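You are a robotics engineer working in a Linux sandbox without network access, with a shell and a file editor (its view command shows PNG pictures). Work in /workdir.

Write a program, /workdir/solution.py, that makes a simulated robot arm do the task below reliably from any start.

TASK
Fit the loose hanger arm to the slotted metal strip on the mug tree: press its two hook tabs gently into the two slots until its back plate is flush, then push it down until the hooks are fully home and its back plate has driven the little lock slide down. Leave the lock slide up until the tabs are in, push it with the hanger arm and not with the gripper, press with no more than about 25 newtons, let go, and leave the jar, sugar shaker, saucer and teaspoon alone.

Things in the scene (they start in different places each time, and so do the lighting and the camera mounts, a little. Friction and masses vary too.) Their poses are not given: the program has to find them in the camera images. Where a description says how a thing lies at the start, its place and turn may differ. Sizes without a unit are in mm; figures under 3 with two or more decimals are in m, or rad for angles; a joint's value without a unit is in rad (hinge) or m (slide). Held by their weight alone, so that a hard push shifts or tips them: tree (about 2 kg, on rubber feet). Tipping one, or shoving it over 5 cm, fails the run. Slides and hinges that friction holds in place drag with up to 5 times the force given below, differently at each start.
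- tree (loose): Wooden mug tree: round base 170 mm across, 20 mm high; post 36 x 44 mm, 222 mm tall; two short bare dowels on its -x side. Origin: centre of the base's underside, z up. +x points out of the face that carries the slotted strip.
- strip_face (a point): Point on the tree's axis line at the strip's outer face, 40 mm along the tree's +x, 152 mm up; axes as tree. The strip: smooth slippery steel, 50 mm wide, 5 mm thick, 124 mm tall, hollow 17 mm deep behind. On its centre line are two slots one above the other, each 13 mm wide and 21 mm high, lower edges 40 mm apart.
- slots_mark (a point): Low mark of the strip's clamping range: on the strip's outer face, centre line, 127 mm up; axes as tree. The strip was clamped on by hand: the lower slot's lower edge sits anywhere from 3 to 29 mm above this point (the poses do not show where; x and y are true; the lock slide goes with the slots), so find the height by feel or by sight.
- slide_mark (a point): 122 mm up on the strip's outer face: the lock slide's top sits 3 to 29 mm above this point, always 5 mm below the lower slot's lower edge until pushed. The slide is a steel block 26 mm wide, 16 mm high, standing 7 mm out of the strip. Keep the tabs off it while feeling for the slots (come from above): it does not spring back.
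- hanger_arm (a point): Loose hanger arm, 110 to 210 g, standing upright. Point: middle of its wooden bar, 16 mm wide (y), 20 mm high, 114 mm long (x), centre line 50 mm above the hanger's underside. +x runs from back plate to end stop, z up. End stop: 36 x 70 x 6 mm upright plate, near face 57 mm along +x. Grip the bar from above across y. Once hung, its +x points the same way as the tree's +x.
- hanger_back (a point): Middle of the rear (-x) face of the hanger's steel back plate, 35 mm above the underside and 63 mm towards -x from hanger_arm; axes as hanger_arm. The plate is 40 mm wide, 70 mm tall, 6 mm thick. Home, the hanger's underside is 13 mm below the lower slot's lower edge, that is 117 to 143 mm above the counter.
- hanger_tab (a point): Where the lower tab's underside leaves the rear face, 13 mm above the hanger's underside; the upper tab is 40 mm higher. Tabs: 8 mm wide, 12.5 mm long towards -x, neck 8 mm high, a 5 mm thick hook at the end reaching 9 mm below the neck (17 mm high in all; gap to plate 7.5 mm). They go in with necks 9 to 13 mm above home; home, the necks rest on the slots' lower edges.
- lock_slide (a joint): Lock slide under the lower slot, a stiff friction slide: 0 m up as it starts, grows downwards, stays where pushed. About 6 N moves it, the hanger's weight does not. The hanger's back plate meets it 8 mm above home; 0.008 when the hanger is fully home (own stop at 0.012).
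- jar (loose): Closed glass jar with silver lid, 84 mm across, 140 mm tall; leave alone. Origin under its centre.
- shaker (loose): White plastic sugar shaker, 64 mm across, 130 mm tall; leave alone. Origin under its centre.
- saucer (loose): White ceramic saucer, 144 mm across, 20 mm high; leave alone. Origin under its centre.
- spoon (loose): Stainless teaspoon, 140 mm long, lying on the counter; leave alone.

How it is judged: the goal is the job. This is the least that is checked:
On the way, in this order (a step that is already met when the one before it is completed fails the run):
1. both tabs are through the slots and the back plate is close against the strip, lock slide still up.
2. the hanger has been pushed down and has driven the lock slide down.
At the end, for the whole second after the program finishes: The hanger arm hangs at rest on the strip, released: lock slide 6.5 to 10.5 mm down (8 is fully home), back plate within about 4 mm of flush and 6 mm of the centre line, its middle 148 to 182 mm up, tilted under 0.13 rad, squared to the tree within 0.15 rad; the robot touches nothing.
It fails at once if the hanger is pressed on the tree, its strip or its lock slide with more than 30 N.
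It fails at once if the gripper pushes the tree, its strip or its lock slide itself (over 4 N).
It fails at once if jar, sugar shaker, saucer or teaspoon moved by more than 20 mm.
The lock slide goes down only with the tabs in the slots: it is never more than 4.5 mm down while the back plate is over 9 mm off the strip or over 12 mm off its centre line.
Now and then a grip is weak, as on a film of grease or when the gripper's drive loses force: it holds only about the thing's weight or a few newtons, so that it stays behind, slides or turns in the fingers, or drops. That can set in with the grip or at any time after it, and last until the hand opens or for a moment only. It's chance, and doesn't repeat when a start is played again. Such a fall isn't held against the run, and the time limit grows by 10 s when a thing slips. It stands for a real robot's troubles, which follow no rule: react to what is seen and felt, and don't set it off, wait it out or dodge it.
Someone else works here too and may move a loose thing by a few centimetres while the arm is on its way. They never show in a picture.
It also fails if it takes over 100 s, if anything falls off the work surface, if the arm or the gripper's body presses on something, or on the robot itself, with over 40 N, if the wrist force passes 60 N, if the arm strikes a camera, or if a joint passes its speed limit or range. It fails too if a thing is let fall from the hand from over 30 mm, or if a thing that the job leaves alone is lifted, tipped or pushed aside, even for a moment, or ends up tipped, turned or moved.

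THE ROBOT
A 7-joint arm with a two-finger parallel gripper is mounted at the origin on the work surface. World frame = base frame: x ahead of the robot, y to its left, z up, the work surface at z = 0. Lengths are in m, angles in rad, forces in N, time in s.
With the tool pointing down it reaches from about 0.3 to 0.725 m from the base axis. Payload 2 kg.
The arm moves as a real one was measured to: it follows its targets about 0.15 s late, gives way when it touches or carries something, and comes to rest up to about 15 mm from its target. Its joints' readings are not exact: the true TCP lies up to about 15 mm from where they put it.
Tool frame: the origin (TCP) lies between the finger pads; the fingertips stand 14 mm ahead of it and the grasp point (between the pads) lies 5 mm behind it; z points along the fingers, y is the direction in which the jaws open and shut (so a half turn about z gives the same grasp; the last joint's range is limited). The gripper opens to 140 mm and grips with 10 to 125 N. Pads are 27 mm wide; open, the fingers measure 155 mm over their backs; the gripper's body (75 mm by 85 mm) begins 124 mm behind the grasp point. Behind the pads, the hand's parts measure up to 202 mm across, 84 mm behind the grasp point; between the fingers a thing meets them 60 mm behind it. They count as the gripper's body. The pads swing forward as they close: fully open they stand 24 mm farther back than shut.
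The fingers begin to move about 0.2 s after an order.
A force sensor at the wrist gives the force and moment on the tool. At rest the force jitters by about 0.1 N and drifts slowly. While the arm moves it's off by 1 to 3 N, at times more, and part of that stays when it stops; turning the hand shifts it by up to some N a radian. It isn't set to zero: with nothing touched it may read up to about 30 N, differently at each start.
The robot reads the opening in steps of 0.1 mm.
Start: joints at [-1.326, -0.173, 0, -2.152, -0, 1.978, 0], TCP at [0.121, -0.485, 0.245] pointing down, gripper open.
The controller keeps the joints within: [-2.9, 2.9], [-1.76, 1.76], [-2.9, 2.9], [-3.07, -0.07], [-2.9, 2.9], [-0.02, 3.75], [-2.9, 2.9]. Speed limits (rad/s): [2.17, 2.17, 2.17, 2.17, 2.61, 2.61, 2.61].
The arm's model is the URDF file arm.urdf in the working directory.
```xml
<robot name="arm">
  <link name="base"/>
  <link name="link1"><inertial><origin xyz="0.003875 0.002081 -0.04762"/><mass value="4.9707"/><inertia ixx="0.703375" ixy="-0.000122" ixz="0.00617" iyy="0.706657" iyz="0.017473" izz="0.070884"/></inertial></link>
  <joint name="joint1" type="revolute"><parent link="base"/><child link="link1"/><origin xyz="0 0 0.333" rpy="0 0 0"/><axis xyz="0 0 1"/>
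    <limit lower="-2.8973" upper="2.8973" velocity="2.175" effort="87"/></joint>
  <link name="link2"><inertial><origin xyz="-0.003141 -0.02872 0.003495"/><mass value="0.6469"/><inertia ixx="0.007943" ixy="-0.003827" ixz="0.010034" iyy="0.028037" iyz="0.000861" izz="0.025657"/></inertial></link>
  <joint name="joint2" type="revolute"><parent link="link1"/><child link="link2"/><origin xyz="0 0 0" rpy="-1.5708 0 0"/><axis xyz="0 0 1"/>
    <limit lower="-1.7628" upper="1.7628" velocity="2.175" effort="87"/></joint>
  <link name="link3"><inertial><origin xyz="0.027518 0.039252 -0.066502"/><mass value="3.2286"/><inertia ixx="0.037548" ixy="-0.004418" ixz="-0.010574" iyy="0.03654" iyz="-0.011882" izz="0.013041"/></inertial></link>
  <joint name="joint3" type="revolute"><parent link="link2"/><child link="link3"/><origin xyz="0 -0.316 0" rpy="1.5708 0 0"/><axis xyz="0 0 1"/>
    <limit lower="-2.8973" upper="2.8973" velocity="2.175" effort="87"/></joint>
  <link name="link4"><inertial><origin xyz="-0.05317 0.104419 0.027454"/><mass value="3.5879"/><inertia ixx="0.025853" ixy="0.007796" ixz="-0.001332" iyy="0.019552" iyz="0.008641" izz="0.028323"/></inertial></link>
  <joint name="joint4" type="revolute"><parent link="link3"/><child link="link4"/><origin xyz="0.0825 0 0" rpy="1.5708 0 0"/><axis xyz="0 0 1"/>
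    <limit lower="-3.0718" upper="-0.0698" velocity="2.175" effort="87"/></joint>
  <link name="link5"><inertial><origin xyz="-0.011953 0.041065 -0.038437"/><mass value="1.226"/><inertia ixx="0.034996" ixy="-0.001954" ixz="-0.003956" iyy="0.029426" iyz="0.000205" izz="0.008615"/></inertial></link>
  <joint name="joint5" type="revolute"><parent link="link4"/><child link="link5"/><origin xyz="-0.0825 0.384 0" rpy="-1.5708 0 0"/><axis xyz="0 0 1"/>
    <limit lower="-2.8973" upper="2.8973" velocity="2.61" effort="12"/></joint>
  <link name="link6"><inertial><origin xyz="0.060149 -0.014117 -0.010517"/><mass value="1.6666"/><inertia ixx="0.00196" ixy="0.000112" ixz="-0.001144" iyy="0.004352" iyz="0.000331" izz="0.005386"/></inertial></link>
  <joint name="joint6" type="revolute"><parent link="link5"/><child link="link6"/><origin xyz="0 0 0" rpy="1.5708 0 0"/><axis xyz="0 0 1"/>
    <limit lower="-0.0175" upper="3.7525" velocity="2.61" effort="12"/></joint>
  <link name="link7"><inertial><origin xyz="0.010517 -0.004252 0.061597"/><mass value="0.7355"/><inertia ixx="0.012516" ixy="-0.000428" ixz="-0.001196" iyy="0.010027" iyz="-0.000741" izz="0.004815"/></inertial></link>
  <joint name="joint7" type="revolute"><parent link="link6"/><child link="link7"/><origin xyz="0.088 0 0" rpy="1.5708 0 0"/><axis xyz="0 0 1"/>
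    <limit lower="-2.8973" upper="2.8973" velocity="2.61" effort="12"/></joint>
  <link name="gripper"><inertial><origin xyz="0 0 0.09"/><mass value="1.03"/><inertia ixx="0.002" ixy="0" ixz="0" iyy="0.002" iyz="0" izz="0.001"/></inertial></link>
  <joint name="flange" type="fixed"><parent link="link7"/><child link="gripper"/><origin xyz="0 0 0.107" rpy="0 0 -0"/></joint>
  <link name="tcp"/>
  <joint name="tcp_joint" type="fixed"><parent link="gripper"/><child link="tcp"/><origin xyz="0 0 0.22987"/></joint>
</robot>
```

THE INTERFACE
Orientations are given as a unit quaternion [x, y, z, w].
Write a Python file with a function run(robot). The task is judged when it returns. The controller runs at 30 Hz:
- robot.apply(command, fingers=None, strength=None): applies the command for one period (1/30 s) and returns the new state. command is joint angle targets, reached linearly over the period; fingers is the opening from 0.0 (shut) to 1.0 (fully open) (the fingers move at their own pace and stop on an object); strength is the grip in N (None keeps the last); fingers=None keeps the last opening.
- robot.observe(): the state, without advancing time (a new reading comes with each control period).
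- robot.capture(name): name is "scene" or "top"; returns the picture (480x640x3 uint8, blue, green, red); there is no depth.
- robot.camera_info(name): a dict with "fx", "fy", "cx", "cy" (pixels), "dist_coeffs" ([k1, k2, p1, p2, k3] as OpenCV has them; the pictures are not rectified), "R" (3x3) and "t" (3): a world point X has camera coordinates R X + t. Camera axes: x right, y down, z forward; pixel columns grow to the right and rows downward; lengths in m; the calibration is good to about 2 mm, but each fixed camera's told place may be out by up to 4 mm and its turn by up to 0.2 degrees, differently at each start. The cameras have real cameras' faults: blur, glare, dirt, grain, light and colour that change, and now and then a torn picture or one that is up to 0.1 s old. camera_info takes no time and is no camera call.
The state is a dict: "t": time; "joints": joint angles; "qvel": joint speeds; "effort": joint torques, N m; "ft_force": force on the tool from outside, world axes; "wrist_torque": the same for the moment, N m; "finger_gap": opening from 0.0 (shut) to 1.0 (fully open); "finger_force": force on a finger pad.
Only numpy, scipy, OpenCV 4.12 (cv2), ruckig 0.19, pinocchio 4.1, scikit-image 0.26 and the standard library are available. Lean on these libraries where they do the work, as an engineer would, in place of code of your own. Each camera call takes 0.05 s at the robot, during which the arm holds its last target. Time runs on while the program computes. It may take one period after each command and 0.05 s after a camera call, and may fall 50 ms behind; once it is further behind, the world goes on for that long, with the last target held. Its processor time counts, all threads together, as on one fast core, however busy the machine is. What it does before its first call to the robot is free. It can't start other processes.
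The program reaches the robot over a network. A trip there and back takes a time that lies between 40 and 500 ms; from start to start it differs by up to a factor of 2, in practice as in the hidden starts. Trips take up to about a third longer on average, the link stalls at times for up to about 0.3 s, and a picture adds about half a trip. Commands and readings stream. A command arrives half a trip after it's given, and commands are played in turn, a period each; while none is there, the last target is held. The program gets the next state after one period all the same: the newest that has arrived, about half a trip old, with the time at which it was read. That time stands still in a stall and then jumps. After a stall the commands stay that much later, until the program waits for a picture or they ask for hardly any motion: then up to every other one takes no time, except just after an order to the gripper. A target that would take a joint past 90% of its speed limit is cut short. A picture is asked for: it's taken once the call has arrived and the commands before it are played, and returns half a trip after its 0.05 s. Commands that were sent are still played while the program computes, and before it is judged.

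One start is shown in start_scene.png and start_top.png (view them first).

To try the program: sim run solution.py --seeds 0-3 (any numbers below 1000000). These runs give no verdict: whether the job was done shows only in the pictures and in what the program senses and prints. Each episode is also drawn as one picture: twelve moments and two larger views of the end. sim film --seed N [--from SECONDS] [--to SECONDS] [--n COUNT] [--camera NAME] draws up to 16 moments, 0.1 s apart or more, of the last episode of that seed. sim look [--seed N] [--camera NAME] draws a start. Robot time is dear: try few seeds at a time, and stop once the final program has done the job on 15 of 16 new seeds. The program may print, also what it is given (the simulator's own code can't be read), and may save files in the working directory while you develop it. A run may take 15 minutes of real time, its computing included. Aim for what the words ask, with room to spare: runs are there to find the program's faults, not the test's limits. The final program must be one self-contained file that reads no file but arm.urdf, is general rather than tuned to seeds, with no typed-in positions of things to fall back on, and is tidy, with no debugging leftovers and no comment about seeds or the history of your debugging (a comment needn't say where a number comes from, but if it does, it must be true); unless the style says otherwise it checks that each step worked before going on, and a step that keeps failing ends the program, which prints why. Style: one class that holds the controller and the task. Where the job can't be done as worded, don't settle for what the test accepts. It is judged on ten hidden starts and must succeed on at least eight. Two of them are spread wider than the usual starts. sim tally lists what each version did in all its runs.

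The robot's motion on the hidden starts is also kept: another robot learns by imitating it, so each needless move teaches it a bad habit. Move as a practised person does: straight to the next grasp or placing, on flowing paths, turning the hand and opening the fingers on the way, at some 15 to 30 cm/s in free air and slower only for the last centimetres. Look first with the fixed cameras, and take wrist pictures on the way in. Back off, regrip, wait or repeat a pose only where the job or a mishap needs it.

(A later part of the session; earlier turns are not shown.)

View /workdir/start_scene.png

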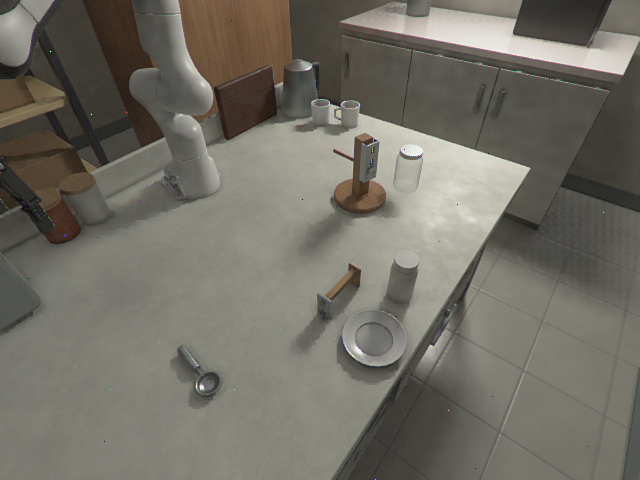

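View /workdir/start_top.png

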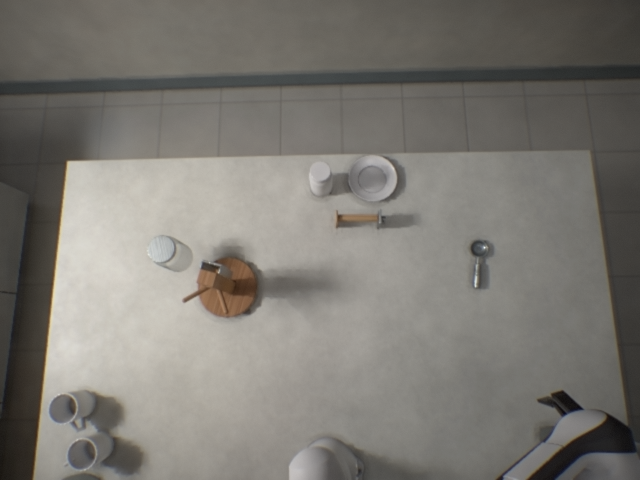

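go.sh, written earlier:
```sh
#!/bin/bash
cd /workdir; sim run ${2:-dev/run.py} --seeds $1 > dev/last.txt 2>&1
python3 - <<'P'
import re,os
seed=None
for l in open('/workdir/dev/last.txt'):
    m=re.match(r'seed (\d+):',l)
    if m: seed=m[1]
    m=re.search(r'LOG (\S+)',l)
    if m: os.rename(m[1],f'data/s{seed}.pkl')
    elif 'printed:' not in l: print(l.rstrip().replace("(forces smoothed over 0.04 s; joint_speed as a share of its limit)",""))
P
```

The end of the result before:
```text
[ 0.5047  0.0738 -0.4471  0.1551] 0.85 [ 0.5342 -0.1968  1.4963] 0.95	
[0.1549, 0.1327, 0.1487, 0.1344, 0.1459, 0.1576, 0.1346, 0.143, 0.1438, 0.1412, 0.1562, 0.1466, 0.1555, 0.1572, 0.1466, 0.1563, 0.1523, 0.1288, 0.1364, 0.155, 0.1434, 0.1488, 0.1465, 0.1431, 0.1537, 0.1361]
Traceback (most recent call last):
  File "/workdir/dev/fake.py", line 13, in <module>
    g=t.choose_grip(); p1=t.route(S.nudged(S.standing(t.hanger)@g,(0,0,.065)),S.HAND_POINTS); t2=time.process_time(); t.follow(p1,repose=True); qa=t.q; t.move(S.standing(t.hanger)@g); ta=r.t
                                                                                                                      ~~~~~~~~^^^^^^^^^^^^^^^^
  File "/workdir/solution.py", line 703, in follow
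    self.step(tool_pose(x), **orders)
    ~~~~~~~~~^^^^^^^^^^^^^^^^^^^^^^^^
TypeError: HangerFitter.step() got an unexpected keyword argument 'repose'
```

```bash
cd /workdir; wc -l solution.py; python3 - <<'EOF'
s=open('dev/fake.py').read()
s=s[:s.index("if __name__")]+'''if __name__=='__main__':
  ims=[]
  for seed in range(26):
    r=Fake(seed); t=r.task=S.HangerFitter(r); t0=time.process_time(); t.survey(); print('cpu %.2f'%(time.process_time()-t0),t.hanger)
    v=S.make_view(r.info['scene'],r.capture('scene')); ims.append(overlay(v,S.tree_bodies(v,t.tree),S.project(v,S.strip_pose(t.tree)[:3,3]+[0,0,.015]),56,5))
  sheet(ims,7)
'''
open('dev/fake.py','w').write(s)
EOF
OMP_NUM_THREADS=1 python3 dev/fake.py | paste - - | cut -c8-130
```

View /workdir/pics/z.png

```text
1157 solution.py
[ 0.5047  0.0738 -0.4471  0.1551] 0.85 [ 0.5342 -0.1968  1.4963] 0.95	cpu 1.03 [ 0.5346 -0.1959  1.4565]
[ 0.5484 -0.1472  0.4207  0.131 ] 0.92 [0.5643 0.0905 0.5236] 0.94	cpu 0.84 [0.5633 0.0889 0.5238]
[ 0.519   0.0972 -0.362   0.1481] 0.94 [ 0.6419 -0.1217  1.8453] 0.96	cpu 0.74 [ 0.6418 -0.1237  1.8502]
[ 0.5266 -0.1201  0.0761  0.1338] 0.92 [0.4312 0.1318 2.5435] 0.93	cpu 0.86 [0.4319 0.1296 2.4958]
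[ 0.4579  0.2453 -0.3851  0.1451] 0.92 [ 0.586  -0.0861  0.3491] 0.92	cpu 0.82 [ 0.5851 -0.085   0.3805]
[ 0.5475 -0.2094 -0.1938  0.1567] 0.9 [0.4451 0.2499 3.4907] 0.88	cpu 0.83 [0.4442 0.2459 3.4726]
[ 0.4876  0.132  -0.1022  0.1344] 0.89 [ 0.5321 -0.1777  2.1689] 0.93	cpu 0.71 [ 0.5357 -0.1807  2.2099]
[ 0.4361 -0.2154 -0.2461  0.1436] 0.93 [0.5801 0.0943 5.7596] 0.92	cpu 0.77 [0.5835 0.0917 5.7045]
[0.4875 0.2313 0.2628 0.1436] 0.92 [ 0.5354 -0.2855  5.1615] 0.95	cpu 0.67 [ 0.5381 -0.2881  5.1245]
[ 0.3956 -0.216   0.2644  0.141 ] 0.93 [0.6184 0.0309 5.7596] 0.95	cpu 0.75 [0.6215 0.0289 5.7288]
[ 0.4481  0.0711 -0.3169  0.1562] 0.93 [ 0.512  -0.1677  0.5981] 0.94	cpu 0.79 [ 0.5128 -0.167   0.6384]
[ 0.5696  0.118  -0.4162  0.1463] 0.88 [ 0.5115 -0.2023  3.2416] 0.95	cpu 0.72 [ 0.5109 -0.2037  3.1955]
[ 0.5937 -0.2794 -0.2973  0.1554] 0.93 [0.5803 0.2239 4.0888] 0.94	cpu 0.93 [0.5795 0.219  4.1125]
[ 0.4765 -0.2336 -0.2161  0.1575] 0.92 [ 0.5773  0.2    -0.1   ] 0.94	cpu 0.85 [ 0.5794  0.2002 -0.0907]
[ 0.6007 -0.1971  0.322   0.1471] 0.9 [0.6252 0.2634 2.0199] 0.91	cpu 0.82 [0.6258 0.2583 1.9925]
[ 0.4495  0.098  -0.3996  0.1557] 0.91 [ 0.4858 -0.2426  4.0143] 0.94	cpu 0.66 [ 0.4876 -0.2436  3.9739]
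[ 0.5665 -0.1363 -0.1299  0.1515] 0.92 [0.6783 0.2114 0.5236] 0.92	cpu 0.72 [0.677  0.2119 0.5241]
[ 0.6234  0.1283 -0.0863  0.1277] 0.88 [ 0.518  -0.127   5.6851] 0.94	cpu 0.80 [ 0.5196 -0.1275  5.6508]
[ 0.6135 -0.2018 -0.3699  0.1356] 0.92 [0.5305 0.2556 5.8341] 0.93	cpu 0.81 [0.5312 0.2537 5.8625]
[ 0.4826 -0.1016 -0.3772  0.1547] 0.91 [0.4496 0.1128 1.9199] 0.93	cpu 0.69 [0.4508 0.1079 1.9511]
[ 0.5352 -0.1592  0.0207  0.1434] 0.94 [0.5116 0.1032 1.1217] 0.93	cpu 0.73 [0.5109 0.104  1.1333]
[ 0.48    0.0811 -0.3724  0.1487] 0.84 [ 0.6065 -0.1398  0.    ] 0.92	cpu 0.73 [ 0.6084 -0.1418 -0.0337]
[ 0.5195 -0.1923  0.1307  0.1459] 0.87 [0.4359 0.1009 4.8869] 0.82	cpu 0.89 [0.4316 0.1033 4.8565]
[ 0.505   0.0892 -0.3535  0.1429] 0.91 [ 0.6569 -0.1118  2.0944] 0.95	cpu 0.75 [ 0.6583 -0.1121  2.06  ]
[ 0.5668 -0.2032 -0.0032  0.1538] 0.94 [0.4974 0.0089 3.1416] 0.95	cpu 0.85 [0.4989 0.0091 3.1559]
[ 0.5462  0.0664 -0.0856  0.1357] 0.92 [ 0.5315 -0.2372  4.9615] 0.96	cpu 0.72 [ 0.533 -0.238  5.006]
```

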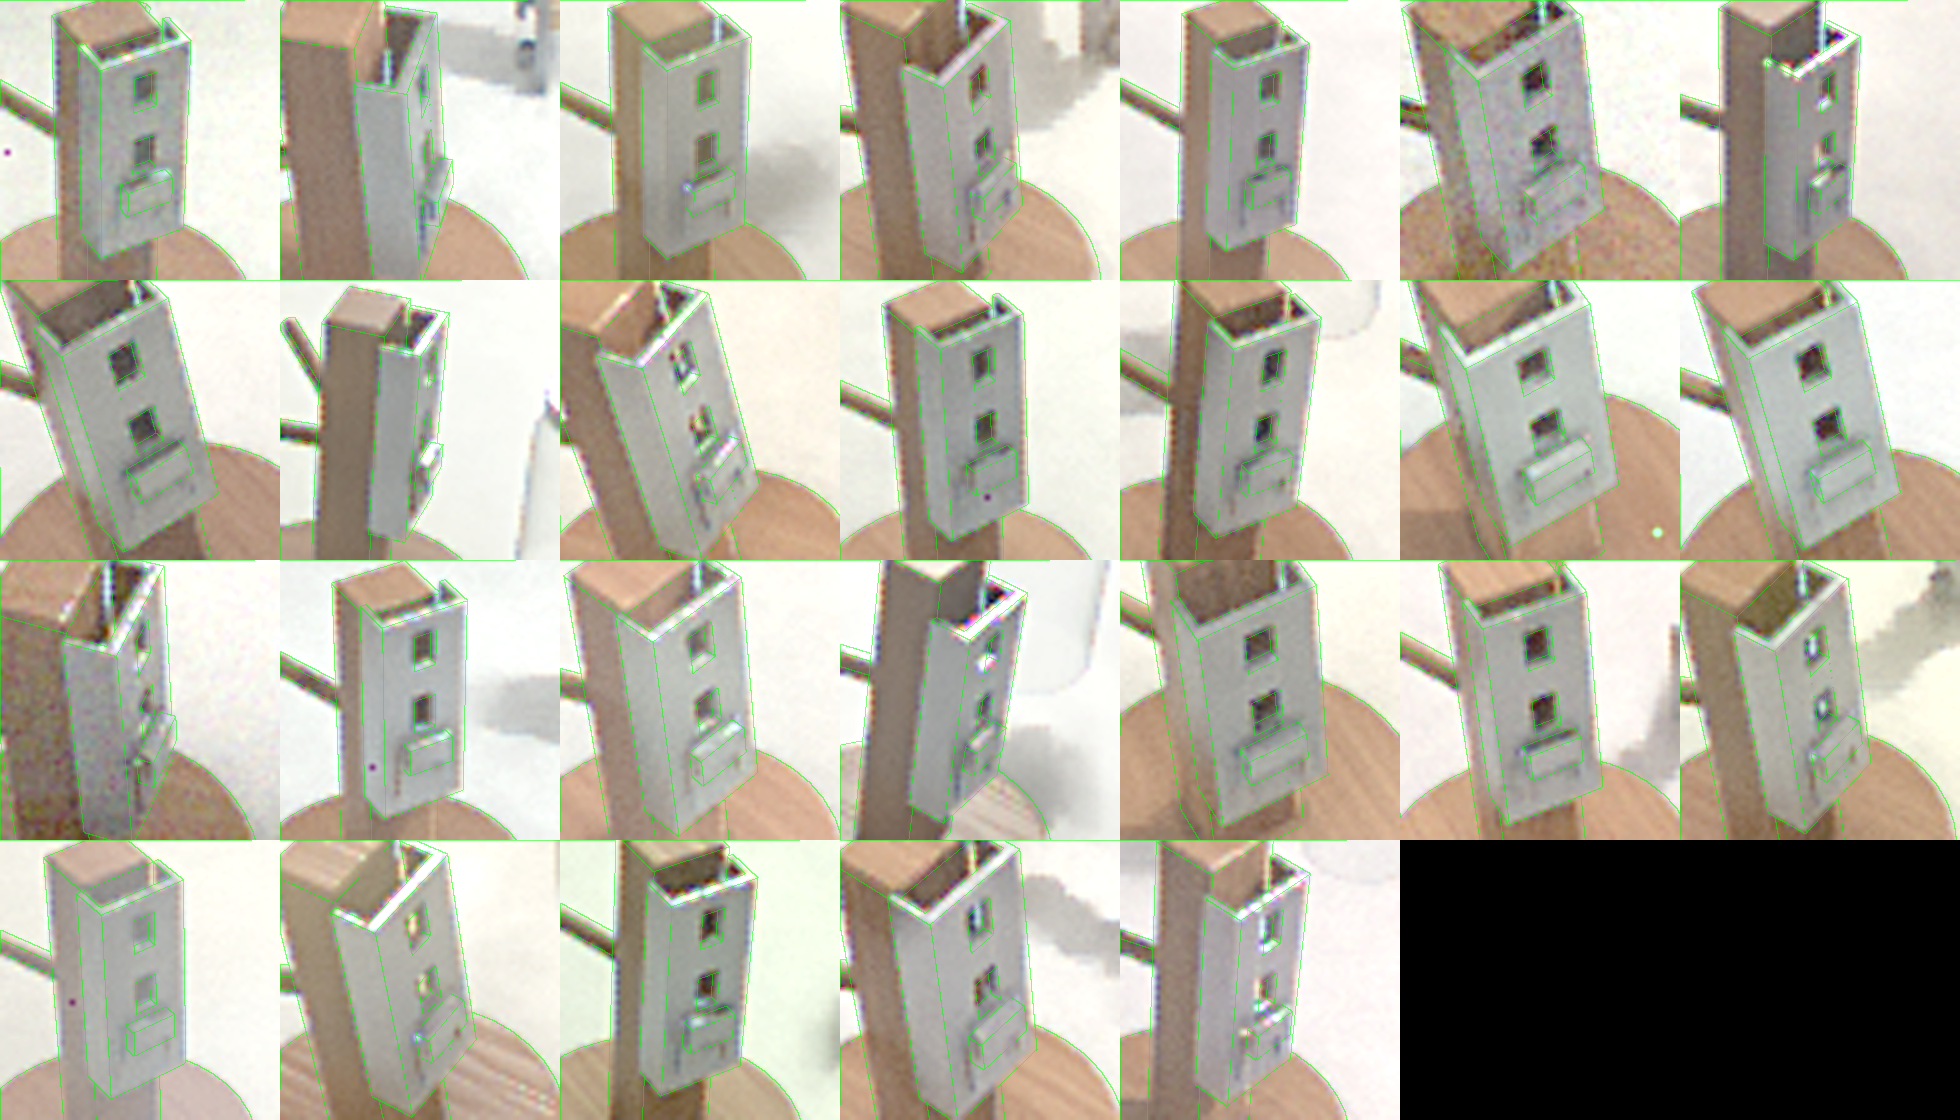

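```bash
cd /workdir; PYTHONPATH=dev python3 - <<'EOF'
from ed import Ed
e=Ed()
e.rep('''            from_top[:2] += self.tree[:2] - top_tree[:2]
            self.hanger = fit_standing(views[0], from_top, lambda body: far_to_near(views[0], body, trees[0]))
''','''            from_top[:2] += self.tree[:2] - top_tree[:2]
            hidden = share_in_sight(views[0], standing_bodies(views[0], from_top), trees[0]) < 0.5
            start = from_top if hidden else np.r_[found[0][:2], from_top[2]]
            self.hanger = fit_standing(views[0], start, lambda body: far_to_near(views[0], body, trees[0]))
''')
e.rep("[1, 1, 0, 0], window(view, [(HANGER, standing(hanger))], 9)","[2, 1, 1, 0, 0], window(view, [(HANGER, standing(hanger))], 9)")
e.save()
EOF
grep -E "^\s*def " solution.py | sort | uniq -d; dev/go.sh 3-3 dev/probe.py;  dev/go.sh 12-12 dev/probe.py; dev/go.sh 8-8 dev/probe.py; dev/go.sh 17-17 dev/probe.py; dev/go.sh 24-24 dev/probe.py
```

```text
seed 3: ran (21.9 s, 1.37 s of it while the program computed)
  peaks : {'wrist_N': 15.6, 'joint_speed': 0.41}; upsets: ['hanger was moved 25 mm at 4.1 s']
    survey [ 0.5266 -0.1201  0.0761  0.1338] 0.92 [0.4312 0.1318 2.5435] 0.93
    tree check [-0.0022  0.0025  0.      0.    ] 0.91
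    pregrasp 0.88 [-0.015   0.0243  0.    ] 0.93
    moved [-0.0137  0.0217 -0.0041]
    bias [-1.1481  6.2277 -3.3706]
    tree check [-0.0022  0.0025  0.      0.    ] 0.91
    inhand coarse [0.7908 2.4421 1.4652] 0.83 0.0 [2 2] 0.84 0.84
    inhand [  4.4  -0.5   5.7  -4.9 -15.5  36.4   2.3  -4.3  10. ] [0.7 0.9 1.1 5.4 6.1 5.1 0.5 0.6 7.5]
    touch -3.231458180416216 [1.4333 1.9572 2.2066] [-0.5336  1.    ]
    slide True [ 2.1735 -1.7351  2.036 ] [-2.0369 -3.0908  0.1752]
    enter [-11.538   -4.3538   1.4488]
    PROBE [-0.7973 -5.897 ] mid -3.3
    push 16.3 drag 12.3 top -0.39377465910825016 [-11.7781  -2.9409  -9.366 ]
    hung [ 1.4179  0.7884  7.2314 53.6243] 0.9 0.91
    The hanger is home.
seed 3 drawn, picture: /workdir/pics/film_35_3.png
1 run
seed 12: ran (23.39 s, 1.43 s of it while the program computed)
  peaks : {'wrist_N': 17.95, 'joint_speed': 0.59}
    survey [ 0.5937 -0.2794 -0.2973  0.1554] 0.93 [0.5803 0.2239 4.0888] 0.94
    tree check [-0.0018  0.0018  0.      0.    ] 0.94
    pregrasp 0.94 [0.0023 0.0019 0.    ] 0.93
    bias [ 1.3911  0.7025 -2.6022]
    tree check [-0.0018  0.0018  0.      0.    ] 0.94
    inhand coarse [1.3968 8.7549 2.7031] 0.78 0.0 [1 0] 0.92 0.92
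    inhand [-1.8 13.1 -7.3 16.2 -1.  30.7  0.8 -3.8  3.5] [0.4 0.4 0.9 3.5 4.8 2.6 0.5 1.1 8. ]
    touch -2.829532953690719 [1.4709 1.1396 2.221 ] [-0.1485  1.    ]
    slide True [ 1.9351 -0.4495  1.7862] [-2.2914  0.0704 -3.1347]
    enter [-12.4489  -0.3905  -3.0007]
    PROBE [ 2.758  -2.5774] mid 0.1
    push 18.2 drag 13.8 top -4.511560875932137 [-11.7348   0.5843 -13.7085]
    hung [ 3.2997 -4.7446 15.5415 53.4863] 0.72 0.34
    The hanger is home.
seed 12 drawn, picture: /workdir/pics/film_36_12.png
1 run
seed 8: ran (21.65 s, 0.97 s of it while the program computed)
  peaks : {'wrist_N': 17.94, 'joint_speed': 0.29}; upsets: ['hanger was moved 16 mm at 3.3 s']
    survey [0.4875 0.2313 0.2628 0.1436] 0.92 [ 0.5354 -0.2855  5.1615] 0.95
    tree check [0. 0. 0. 0.] 0.89
    pregrasp 0.92 [0.0081 0.0133 0.    ] 0.95
    moved [ 0.0084  0.0118 -0.0065]
    bias [ 3.1401  9.4285 -3.6966]
    tree check [0. 0. 0. 0.] 0.89
    inhand coarse [ 2.7962 -3.0854 -6.7232] 0.79 0.0 [ 0 -2] 0.71 0.71
    inhand [ 1.3 -1.8 -7.8 -6.4  6.9 18.6  0.3  4.2 -5.9] [0.5 0.8 0.8 7.4 5.3 5.4 0.4 0.6 6.8]
    touch -1.7689161671914644 [1.1643 3.3455 2.1599] [-1.0609  1.    ]
    slide True [ 1.018  -1.3369  0.798 ] [-2.3173  1.5927 -1.6102]
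    enter [-12.5897   2.6778   2.0416]
    PROBE [5.9881 0.6211] mid 3.3
    push 17.9 drag 13.8 top -2.7425656773253753 [-12.3108   3.6058 -11.7844]
    hung [ 4.3658 -2.2655  3.9429 52.6138] 0.8 0.99
    The hanger is home.
seed 8 drawn, picture: /workdir/pics/film_37_8.png
1 run
seed 17: ran (27.8 s, 1.0 s of it while the program computed)
  peaks : {'wrist_N': 17.12, 'joint_speed': 0.46}
    survey [ 0.6234  0.1283 -0.0863  0.1277] 0.88 [ 0.518  -0.127   5.6851] 0.94
    tree check [0. 0. 0. 0.] 0.82
    pregrasp 0.9 [-0.0022  0.0025  0.    ] 0.93
    bias [-3.3587  8.3608 -7.3594]
    tree check [0. 0. 0. 0.] 0.82
    inhand coarse [2.1946 4.2336 4.3274] 0.88 0.0 [-2  2] 0.86 0.86
    inhand [ 3.1  4.1  1.7 -5.6 -8.9 25.1 -3.9 -5.6 12.2] [0.4 0.9 0.8 6.2 5.  5.3 0.4 0.5 6.7]
    touch -10.691492179251249 [1.395  2.5283 2.1892] [-0.764  1.   ]
    The tabs didn't go in.
    tree check [0. 0. 0. 0.] 0.82
    inhand coarse [2.2231 4.4721 4.3623] 0.88 0.0 [-2  2] 0.87 0.86
    inhand [ 2.5  4.6  0.7 -6.5 -6.2 23.3 -3.7 -5.3 13.1] [0.4 0.9 0.9 6.4 5.2 5.5 0.4 0.6 7.4]
    touch 0.8656659851168785 [1.3983 2.4459 2.1956] [-0.7276  1.    ]
    slide True [-0.5727  0.6172 -0.5343] [-2.5702 -5.841   5.2452]
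    enter [-12.1525  -5.4833   3.6805]
    PROBE [-0.6765 -5.1957] mid -2.9
    push 17.6 drag 13.2 top 1.2785107343240982 [-12.0333  -2.6413  -8.117 ]
    hung [  0.0536  -2.008  -16.8965  41.7171] 0.9 0.94
    The hanger is home.
seed 17 drawn, picture: /workdir/pics/film_38_17.png
1 run
seed 24: ran (40.99 s, 1.48 s of it while the program computed)
  peaks : {'wrist_N': 25.59, 'joint_speed': 0.66}; upsets: ['hanger was moved 35 mm at 4.5 s']
    survey [ 0.5668 -0.2032 -0.0032  0.1538] 0.94 [0.4974 0.0089 3.1416] 0.95
    tree check [-0.0019  0.0021  0.      0.    ] 0.91
    pregrasp 0.94 [-0.0304 -0.0137  0.    ] 0.92
    moved [-0.0319 -0.0147  0.0019]
    bias [ 0.7742  4.3828 -1.4773]
    tree check [-0.0019  0.0021  0.      0.    ] 0.92
    inhand coarse [-1.1601  4.4658  3.4452] 0.8 0.0 [-1  0] 0.88 0.87
    inhand [ -2.8   9.8  -7.9   3.7 -12.1  21.8  -4.1  -0.3  20.9] [0.5 0.5 1.  4.3 5.6 4.  0.4 0.6 6.6]
    touch -2.7463764167550004 [1.4398 1.6325 2.2057] [-0.4125  1.    ]
    slide True [ 1.8527 -1.1343  1.7664] [-2.0082 -1.4133 -0.7449]
    enter [-12.5176  -1.8346  -0.3658]
    PROBE [ 3.3169 -2.4704] mid 0.4
    push 16.0 drag 12.0 top -1.9792492751607438 [-12.7567   1.2424 -11.2106]
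    hung [ 0.221   1.9423  8.7146 55.2096] 0.89 0.87
    The push home, 5 mm short of home; gripping again.
    stalled 24.400852736791634 0.0018308843002186777
    hung [-2.0789  2.5202 19.1203 59.3867] 0.9 0.85
    The push stalled, 6 mm short of home; gripping again.
    stalled 24.16796937058666 0.0013539829712087316
    hung [-2.5329  2.5076 21.5581 60.906 ] 0.9 0.85
    The push stalled, 6 mm short of home; gripping again.
    Traceback (most recent call last):
      File "/workdir/dev/run.py", line 22, in run
        try: task.run()
             ~~~~~~~~^^
      File "/workdir/solution.py", line 1149, in run
        elif self.probe(aim) or self.seat(aim):
                                ~~~~~~~~~^^^^^
      File "/workdir/solution.py", line 1136, in seat
        raise RuntimeError("the hanger won't go home with the force allowed")
    RuntimeError: the hanger won't go home with the force allowed
seed 24 drawn, picture: /workdir/pics/film_39_24.png
1 run
```

```bash
cd /workdir; PYTHONPATH=dev python3 - <<'EOF'
from ed import Ed
e=Ed()
e.rep('''        self.doubt = None            # covariance of the tabs' place, in the strip's axes
''','''        self.felt_shift = np.zeros(3)  # felt minus seen place of the slots, in the strip's axes
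        self.doubt = None            # its covariance before anything is felt
''')
e.rep('''        return strip_pose(self.tree) @ pose(np.add(offset, (BACK + TAB_LENGTH, 0, HOME_ABOVE_SLOT + ENTRY_ABOVE_HOME)))
''','''        nominal = np.array([BACK + TAB_LENGTH, 0, HOME_ABOVE_SLOT + ENTRY_ABOVE_HOME])
        return strip_pose(self.tree) @ pose(nominal + self.felt_shift + offset)
''')
e.rep("(rows[2] + rows[7], 0.002)","(rows[2] + rows[7], 0.003)")
e.rep('''        self.doubt = slopes.T @ covariance @ slopes + AXES * MM ** 2
''','''        self.doubt = slopes.T @ covariance @ slopes + AXES * MM ** 2
        self.felt_shift = -TOUCH_LATE * AXES[0]
''')
e.rep("HOVER_GAP = 0.035","TOUCH_LATE = 0.0017  # measured: on average the strip is felt this much later than the pictures predict\nHOVER_GAP = 0.035")
e.cut('        def hanging(p):','        _, (seen,) = match(view, "wood", [hanging','''        def hanging(p):
            """The hanger at (aside, height, yaw), leaning out from its plate's lower edge by a pitch."""
            edge = np.array([BACK, 0, BAR_HEIGHT])
            T = self.entry((-TAB_LENGTH, p[0], p[1] - ENTRY_ABOVE_HOME))
            return [(HANGER, T @ pose(-edge, p[2], p[3]) @ pose(edge))]

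        start = np.array([0, 0.003, 0, 0.045])
''')
e.rep("[0.002, 0.006, 0.03, 0.03]","[0.001, 0.006, 0.02, 0.01]")
e.rep("else p[1] + BACK * p[3]","else p[1]")
e.cut('    def insert(','            print("The tabs didn',"""    def insert(self):
        \"\"\"Get the tabs through the slots and the plate flush. Returns whether they are.\"\"\"
        for height, levels, width in SEARCHES:
            self.tare()
            slant = np.array([self.doubt[1, 2] / (self.doubt[2, 2] + MM ** 2), 1])
            gap = self.touch(height * slant)
            print('touch', gap and gap * 1e3, np.sqrt(np.diag(self.doubt)) * 1e3, slant)
            if gap is not None:
                straight_in = gap < -0.6 * TAB_LENGTH
                gap += TAB_LENGTH * straight_in
                shift, _ = condition(np.zeros(3), self.doubt, AXES[0], gap, 1.5 * MM)
                self.felt_shift += (gap, *shift[1:])
                found = straight_in or self.feel_for_slots(self.offset(), levels, width)
                print('slide', found, shift * 1e3, self.offset() * 1e3)
                if found and self.enter():
                    print('enter', self.offset() * 1e3)
                    return True
""")
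e.rep('''                break
        return None

    def push_home(self, aim):''','''                break
        return False

    def push_home(self):''')
e.rep('''    def enter(self, aim):''','''    def enter(self):''')
e.rep('''        aim[1:] = self.offset()[1:]
        gaps''','''        aim = self.offset()
        gaps''')
e.rep("        start = top = self.offset()[2]\n","        aim = self.offset()\n        start = top = aim[2]\n")
e.cut('        start = top = aim[2]','    def release(','''        start = top = aim[2]
        drag, waited, outcome = PUSH_LIMIT, 0, "slipped"
        for _ in range(round(6 / DT)):
            push, height = self.felt()[2], self.offset()[2]
            if push < 3 and drag == PUSH_LIMIT:
                top = height
            travel = top - height
            if 0.002 < travel < 0.006:
                drag = push
            limit = min(drag + 7, PUSH_LIMIT)
            waited += push > limit - 1.5
            if travel > SLIDE_TRAVEL + 0.003 or start - height > ENTRY_ABOVE_HOME + 0.006 or not self.firm():
                break
            if travel > SLIDE_TRAVEL - MM and (push > drag + 4 or waited > 0.3 / DT):
                outcome = "home"
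                break
            if waited > 1 / DT:
                outcome = "stalled"
                break
            self.press(aim, (self.yielding()[0], -np.clip(0.0018 * (limit - push), -0.02, 0.02)), free=3)
        print('push', outcome, round(push, 1), 'drag', round(drag, 1), 'top', top * 1e3, self.offset() * 1e3)
        return outcome, max(top, start - 0.005)

''')
e.rep('''        """Push down until the force rises at the end of the slide's travel. Returns "home", "stalled" or "slipped"."""
''','''        """Push down until the force rises at the end of the slide's travel.

        Returns "home", "stalled" or "slipped", and the height at which the plate met the slide.
        """
''')
e.cut('    def seat(','def run(robot)','''    def seat(self):
        """Push the hanger home and let go, gripping it anew if needed. Returns False if it came off the strip."""
        for attempt in range(TRIES):
            outcome, top = self.push_home()
            if not attempt:
                self.felt_shift += (0, self.offset()[1], top + ENTRY_ABOVE_HOME - SLIDE_TRAVEL)
            self.release()
            height = self.check_hung()
            if height is None:
                print("The hanger isn't on the strip.")
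                return False
            if height < 0.0035 and (outcome == "home" or (outcome == "stalled" and attempt)):
                return True
            print(f"The push didn't get it home ({outcome}, {height / MM:.0f} mm short); gripping again.")
            height = np.clip(height, 0, SLIDE_TRAVEL) - ENTRY_ABOVE_HOME
            self.move(self.entry((-TAB_LENGTH, 0, height)) @ self.held, speed=0.15)
            self.hold(0.2)
            self.tare()
            if not self.close():
                raise RuntimeError("can't get hold of the hanger on the strip")
        raise RuntimeError("the hanger won't go home with the force allowed")

    def probe(self):
        pass

    def run(self):
        self.survey()
        for _ in range(2 * TRIES):
            if not self.pick():
                continue
            if not (self.bring() and self.insert()):
                self.put_back()
            elif self.probe() or self.seat():
                print("The hanger is home.")
                return
        raise RuntimeError("the hanger couldn't be brought into the slots")


''')
e.cut('# Searches for the slots','\n\nFINE','''# Searches for the slots: the height to touch at, and the levels and half width of the sweeps.
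SEARCHES = ((0.008, MM * np.array([0, -3, 3, -6]), 0.006), (0.013, MM * np.arange(9, -13, -3), 0.009))''')
e.save()
e=Ed('/workdir/dev/probe.py'); e.rep("def probe(s,aim):\n","def probe(s):\n        aim=s.offset()\n"); e.save()
e=Ed('/workdir/dev/run.py'); e.rep("held=t.held,","held=t.held,fs=t.felt_shift.copy(),"); e.save()
e=Ed('/workdir/dev/an.py'); e.rep("S.pose((.0755,0,.048))","S.pose(l.get('fs',0)+np.array((.0755,0,.048)))"); e.save()
EOF
dev/go.sh 24-25; dev/go.sh 5-6; dev/go.sh 17-18
```

```text
seed 24: ran (39.5 s, 1.48 s of it while the program computed)
  peaks : {'wrist_N': 25.61, 'joint_speed': 0.75}; upsets: ['hanger was moved 35 mm at 4.4 s']
    survey [ 0.5668 -0.2032 -0.0032  0.1538] 0.94 [0.4974 0.0089 3.1416] 0.95
    tree check [-0.0019  0.0021  0.      0.    ] 0.91
    pregrasp 0.94 [-0.0304 -0.0137  0.    ] 0.92
    moved [-0.0318 -0.0147 -0.0009]
    bias [ 0.4325  4.8726 -2.0854]
    The carry was disturbed.
    tree check [-0.0019  0.0021  0.      0.    ] 0.92
    pregrasp 0.88 [ 0.0038  0.008  -0.45  ] 0.92
    moved [ 0.0058  0.008  -0.4184]
    bias [3.292  2.4367 0.7373]
    tree check [-0.0019  0.0021  0.      0.    ] 0.92
    inhand coarse [-0.5882  6.7037  4.5709] 0.82 0.0 [-3 -1] 0.88 0.87
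    inhand [ -4.4  13.6 -11.2   6.5 -13.5  27.2  -6.1   2.1  19.1] [0.5 0.5 0.8 4.2 5.3 3.8 0.4 0.5 6.1]
    touch -0.6220173872717727 [1.8036 2.0958 3.0322] [-0.505  1.   ]
    slide True [-0.3677  0.3063 -0.4795] [-2.6009 -0.8928 -1.2761]
    enter [-12.4815  -0.5217  -1.5613]
    push home 16.2 drag 12.1 top -3.6296760000781756 [-11.9256  -0.2186 -12.9255]
    hung [-1.4545  4.3873 11.1998 47.1984] 0.9 0.86
    The push didn't get it home (home, 4 mm short); gripping again.
    push stalled 24.4 drag 24.5 top -6.94708391216637 [-12.6936   0.2743  -8.7277]
    hung [-1.4513  3.4863  6.8143 43.9849] 0.9 0.86
    The hanger is home.
seed 25: ran (21.83 s, 1.11 s of it while the program computed)
  peaks : {'wrist_N': 15.72, 'joint_speed': 0.38}
    survey [ 0.5462  0.0664 -0.0856  0.1357] 0.92 [ 0.5315 -0.2372  4.9615] 0.96
    tree check [-0.0024  0.0031  0.      0.    ] 0.81
    pregrasp 0.89 [0. 0. 0.] 0.96
    bias [-1.4602  5.2827 -4.9801]
    The carry was disturbed.
    tree check [-0.0024  0.0031  0.      0.    ] 0.81
    pregrasp 0.89 [0.0018 0.0015 0.    ] 0.96
    bias [ 0.0883  4.9973 -2.7052]
    tree check [-0.0024  0.0031  0.      0.    ] 0.81
    inhand coarse [-0.9806  1.1224  1.7007] 0.85 0.0 [0 1] 0.87 0.87
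    inhand [ -1.8   6.4  -7.6   1.3 -17.2  23.6  -0.4  -0.5  22.9] [0.5 1.  0.9 5.8 5.  4.6 0.4 0.6 7.2]
    touch 0.04865866434805577 [2.0028 3.0153 2.9829] [-0.7932  1.    ]
    slide True [ 0.0312 -0.0377  0.0373] [-2.5973 -2.8716  2.0823]
    enter [-12.478   -2.5553   0.962 ]
    push home 16.8 drag 12.7 top -2.3444470874422576 [-12.3672  -2.2819 -11.6072]
    hung [ -0.6113   2.5548 -28.3025  49.4662] 0.89 0.9
    The hanger is home.
seed 24 drawn, picture: /workdir/pics/film_41_24.png
seed 25 drawn, picture: /workdir/pics/film_41_25.png
2 run
seed 5: ran (36.38 s, 1.67 s of it while the program computed)
  peaks : {'wrist_N': 13.4, 'joint_speed': 0.44}
    survey [ 0.5475 -0.2094 -0.1938  0.1567] 0.9 [0.4451 0.2499 3.4907] 0.88
    tree check [-0.0019  0.0021  0.      0.    ] 0.89
    pregrasp 0.93 [0.0025 0.0019 0.    ] 0.83
    bias [-0.8725  0.5048  1.2948]
    tree check [-0.0019  0.0021  0.      0.    ] 0.89
    inhand coarse [3.9908 6.9559 1.8748] 0.78 0.0 [-2 -2] 0.87 0.87
    inhand [  3.5  10.3  -6.1   6.8 -13.1  42.6  -8.4  -0.4  39.7] [0.6 0.6 1.  4.3 4.7 4.6 0.6 0.8 8.8]
    The hanger has slipped in the fingers.
    tree check [-0.0019  0.0021  0.      0.    ] 0.9
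    pregrasp 0.9 [-0.006   0.0087 -0.15  ] 0.87
    moved [-0.008   0.0097 -0.1932]
    bias [-1.4562 -0.1527  1.5768]
    tree check [-0.0019  0.0021  0.      0.    ] 0.88
    inhand coarse [3.9818 6.9439 1.8693] 0.78 0.0 [ 0 -2] 0.79 0.79
    inhand [  4.7  10.   -4.9   6.7 -12.   41.6  -6.1   0.9  32.2] [0.6 0.6 1.1 5.2 5.7 4.6 0.6 0.9 9. ]
    touch 1.318588775808538 [2.0819 1.715  3.0504] [-0.3603  1.    ]
    slide True [ 0.868  -0.4692  1.005 ] [-2.2716  0.0863 -1.2479]
    enter [-12.3592  -0.1702  -1.3145]
    push home 13.3 drag 9.1 top -2.980430210246226 [-12.1471  -0.177  -12.1678]
    hung [ 0.0976  1.4837 10.1358 53.3753] 0.91 0.59
    The hanger is home.
seed 6: ran (19.63 s, 0.84 s of it while the program computed)
  peaks : {'wrist_N': 11.27, 'joint_speed': 0.59}
    survey [ 0.4876  0.132  -0.1022  0.1344] 0.89 [ 0.5321 -0.1777  2.1689] 0.93
    tree check [-0.0026  0.0037  0.      0.    ] 0.85
    pregrasp 0.89 [0. 0. 0.] 0.91
    bias [-1.1596  9.1514 -3.7189]
    tree check [-0.0026  0.0037  0.      0.    ] 0.85
    inhand coarse [0.3222 3.6156 4.1174] 0.86 0.0 [-1  1] 0.83 0.83
    inhand [  0.2   2.    1.3 -11.4  -5.2  22.4  -0.8  -0.9  22.1] [0.6 0.8 0.8 5.8 5.6 5.7 0.5 0.5 7.4]
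    touch -0.7331654669581467 [2.2815 3.3114 2.9556] [-0.8825  1.    ]
    slide True [-0.5119  0.6227 -0.5528] [-2.3201 -0.1843 -0.2842]
    enter [-11.9555  -0.0141   0.5428]
    push home 10.9 drag 6.7 top -3.3118042694188707 [-12.2253   0.2691 -12.0213]
    hung [-0.2917  0.7079 -2.1812 40.2534] 0.88 0.91
    The hanger is home.
seed 5 drawn, picture: /workdir/pics/film_43_5.png
seed 6 drawn, picture: /workdir/pics/film_43_6.png
2 run
seed 17: ran (28.69 s, 1.38 s of it while the program computed)
  peaks : {'wrist_N': 16.24, 'joint_speed': 0.65}
    survey [ 0.6234  0.1283 -0.0863  0.1277] 0.88 [ 0.518  -0.127   5.6851] 0.94
    tree check [0. 0. 0. 0.] 0.82
    pregrasp 0.91 [-0.0022  0.0025  0.    ] 0.93
    bias [-1.7451  7.4143 -5.7163]
    tree check [0. 0. 0. 0.] 0.82
    inhand coarse [2.1937 4.2397 4.3282] 0.87 0.12 [-3  3] 0.86 0.73
    inhand [ 1.2  5.5 -0.9 -5.4 -7.4 20.6 -3.7 -9.9 50.4] [0.5 0.9 0.8 6.1 5.4 6.1 0.4 0.6 7.7]
    The hanger has slipped in the fingers.
    tree check [0. 0. 0. 0.] 0.82
    pregrasp 0.92 [ 0.0022 -0.0025  0.    ] 0.92
    bias [-0.8747  6.5616 -4.1343]
    tree check [0. 0. 0. 0.] 0.82
    inhand coarse [0.1719 3.2952 3.9528] 0.88 0.0 [0 2] 0.86 0.86
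    inhand [ 1.   3.9 -1.2 -6.8 -8.7 20.5  0.4 -2.5  9.9] [0.4 0.8 0.8 6.5 5.3 5.7 0.4 0.6 7.4]
    touch 3.1919871584954045 [1.7086 3.4623 2.9704] [-0.9298  1.    ]
    slide True [ 1.8027 -2.7825  2.34  ] [-3.1153 -3.0986  2.3848]
    enter [-11.8558  -1.5618   1.2262]
    push home 16.7 drag 12.6 top -0.5042565825162209 [-12.1628  -1.7116 -10.0338]
    hung [  0.15     0.6749 -29.5175  39.958 ] 0.91 0.95
    The hanger is home.
seed 18: ran (19.93 s, 1.34 s of it while the program computed)
  peaks : {'wrist_N': 16.45, 'joint_speed': 0.48}; upsets: ['hanger was moved 35 mm at 4.5 s']
    survey [ 0.6135 -0.2018 -0.3699  0.1356] 0.92 [0.5305 0.2556 5.8341] 0.93
    tree check [-0.0018  0.002   0.      0.    ] 0.93
    pregrasp 0.95 [0.0315 0.0178 0.    ] 0.91
    moved [0.0302 0.0168 0.0089]
    bias [ 3.5016  1.6406 -1.0851]
    tree check [0.     0.0033 0.     0.    ] 0.92
    inhand coarse [-0.1734  8.6775  4.6864] 0.76 0.12 [3 3] 0.84 0.81
    inhand [  2.1   6.6   3.4  -6.6  -8.1  23.7   1.4  -1.6 -20.9] [0.5 0.5 0.9 4.6 4.4 3.  0.5 0.8 7.1]
    touch -3.30632468909732 [2.0081 1.4253 3.0514] [-0.2672  1.    ]
    slide True [-2.1222  0.8848 -2.5821] [-2.6439 -1.0867  2.1003]
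    enter [-11.6269  -0.8455   0.8702]
    push home 17.4 drag 13.0 top -2.235180047126407 [-12.2441  -0.4529 -11.5273]
    hung [ 2.641  -0.4837  7.7538 59.2815] 0.79 0.39
    The hanger is home.
seed 17 drawn, picture: /workdir/pics/film_45_17.png
seed 18 drawn, picture: /workdir/pics/film_45_18.png
2 run
```

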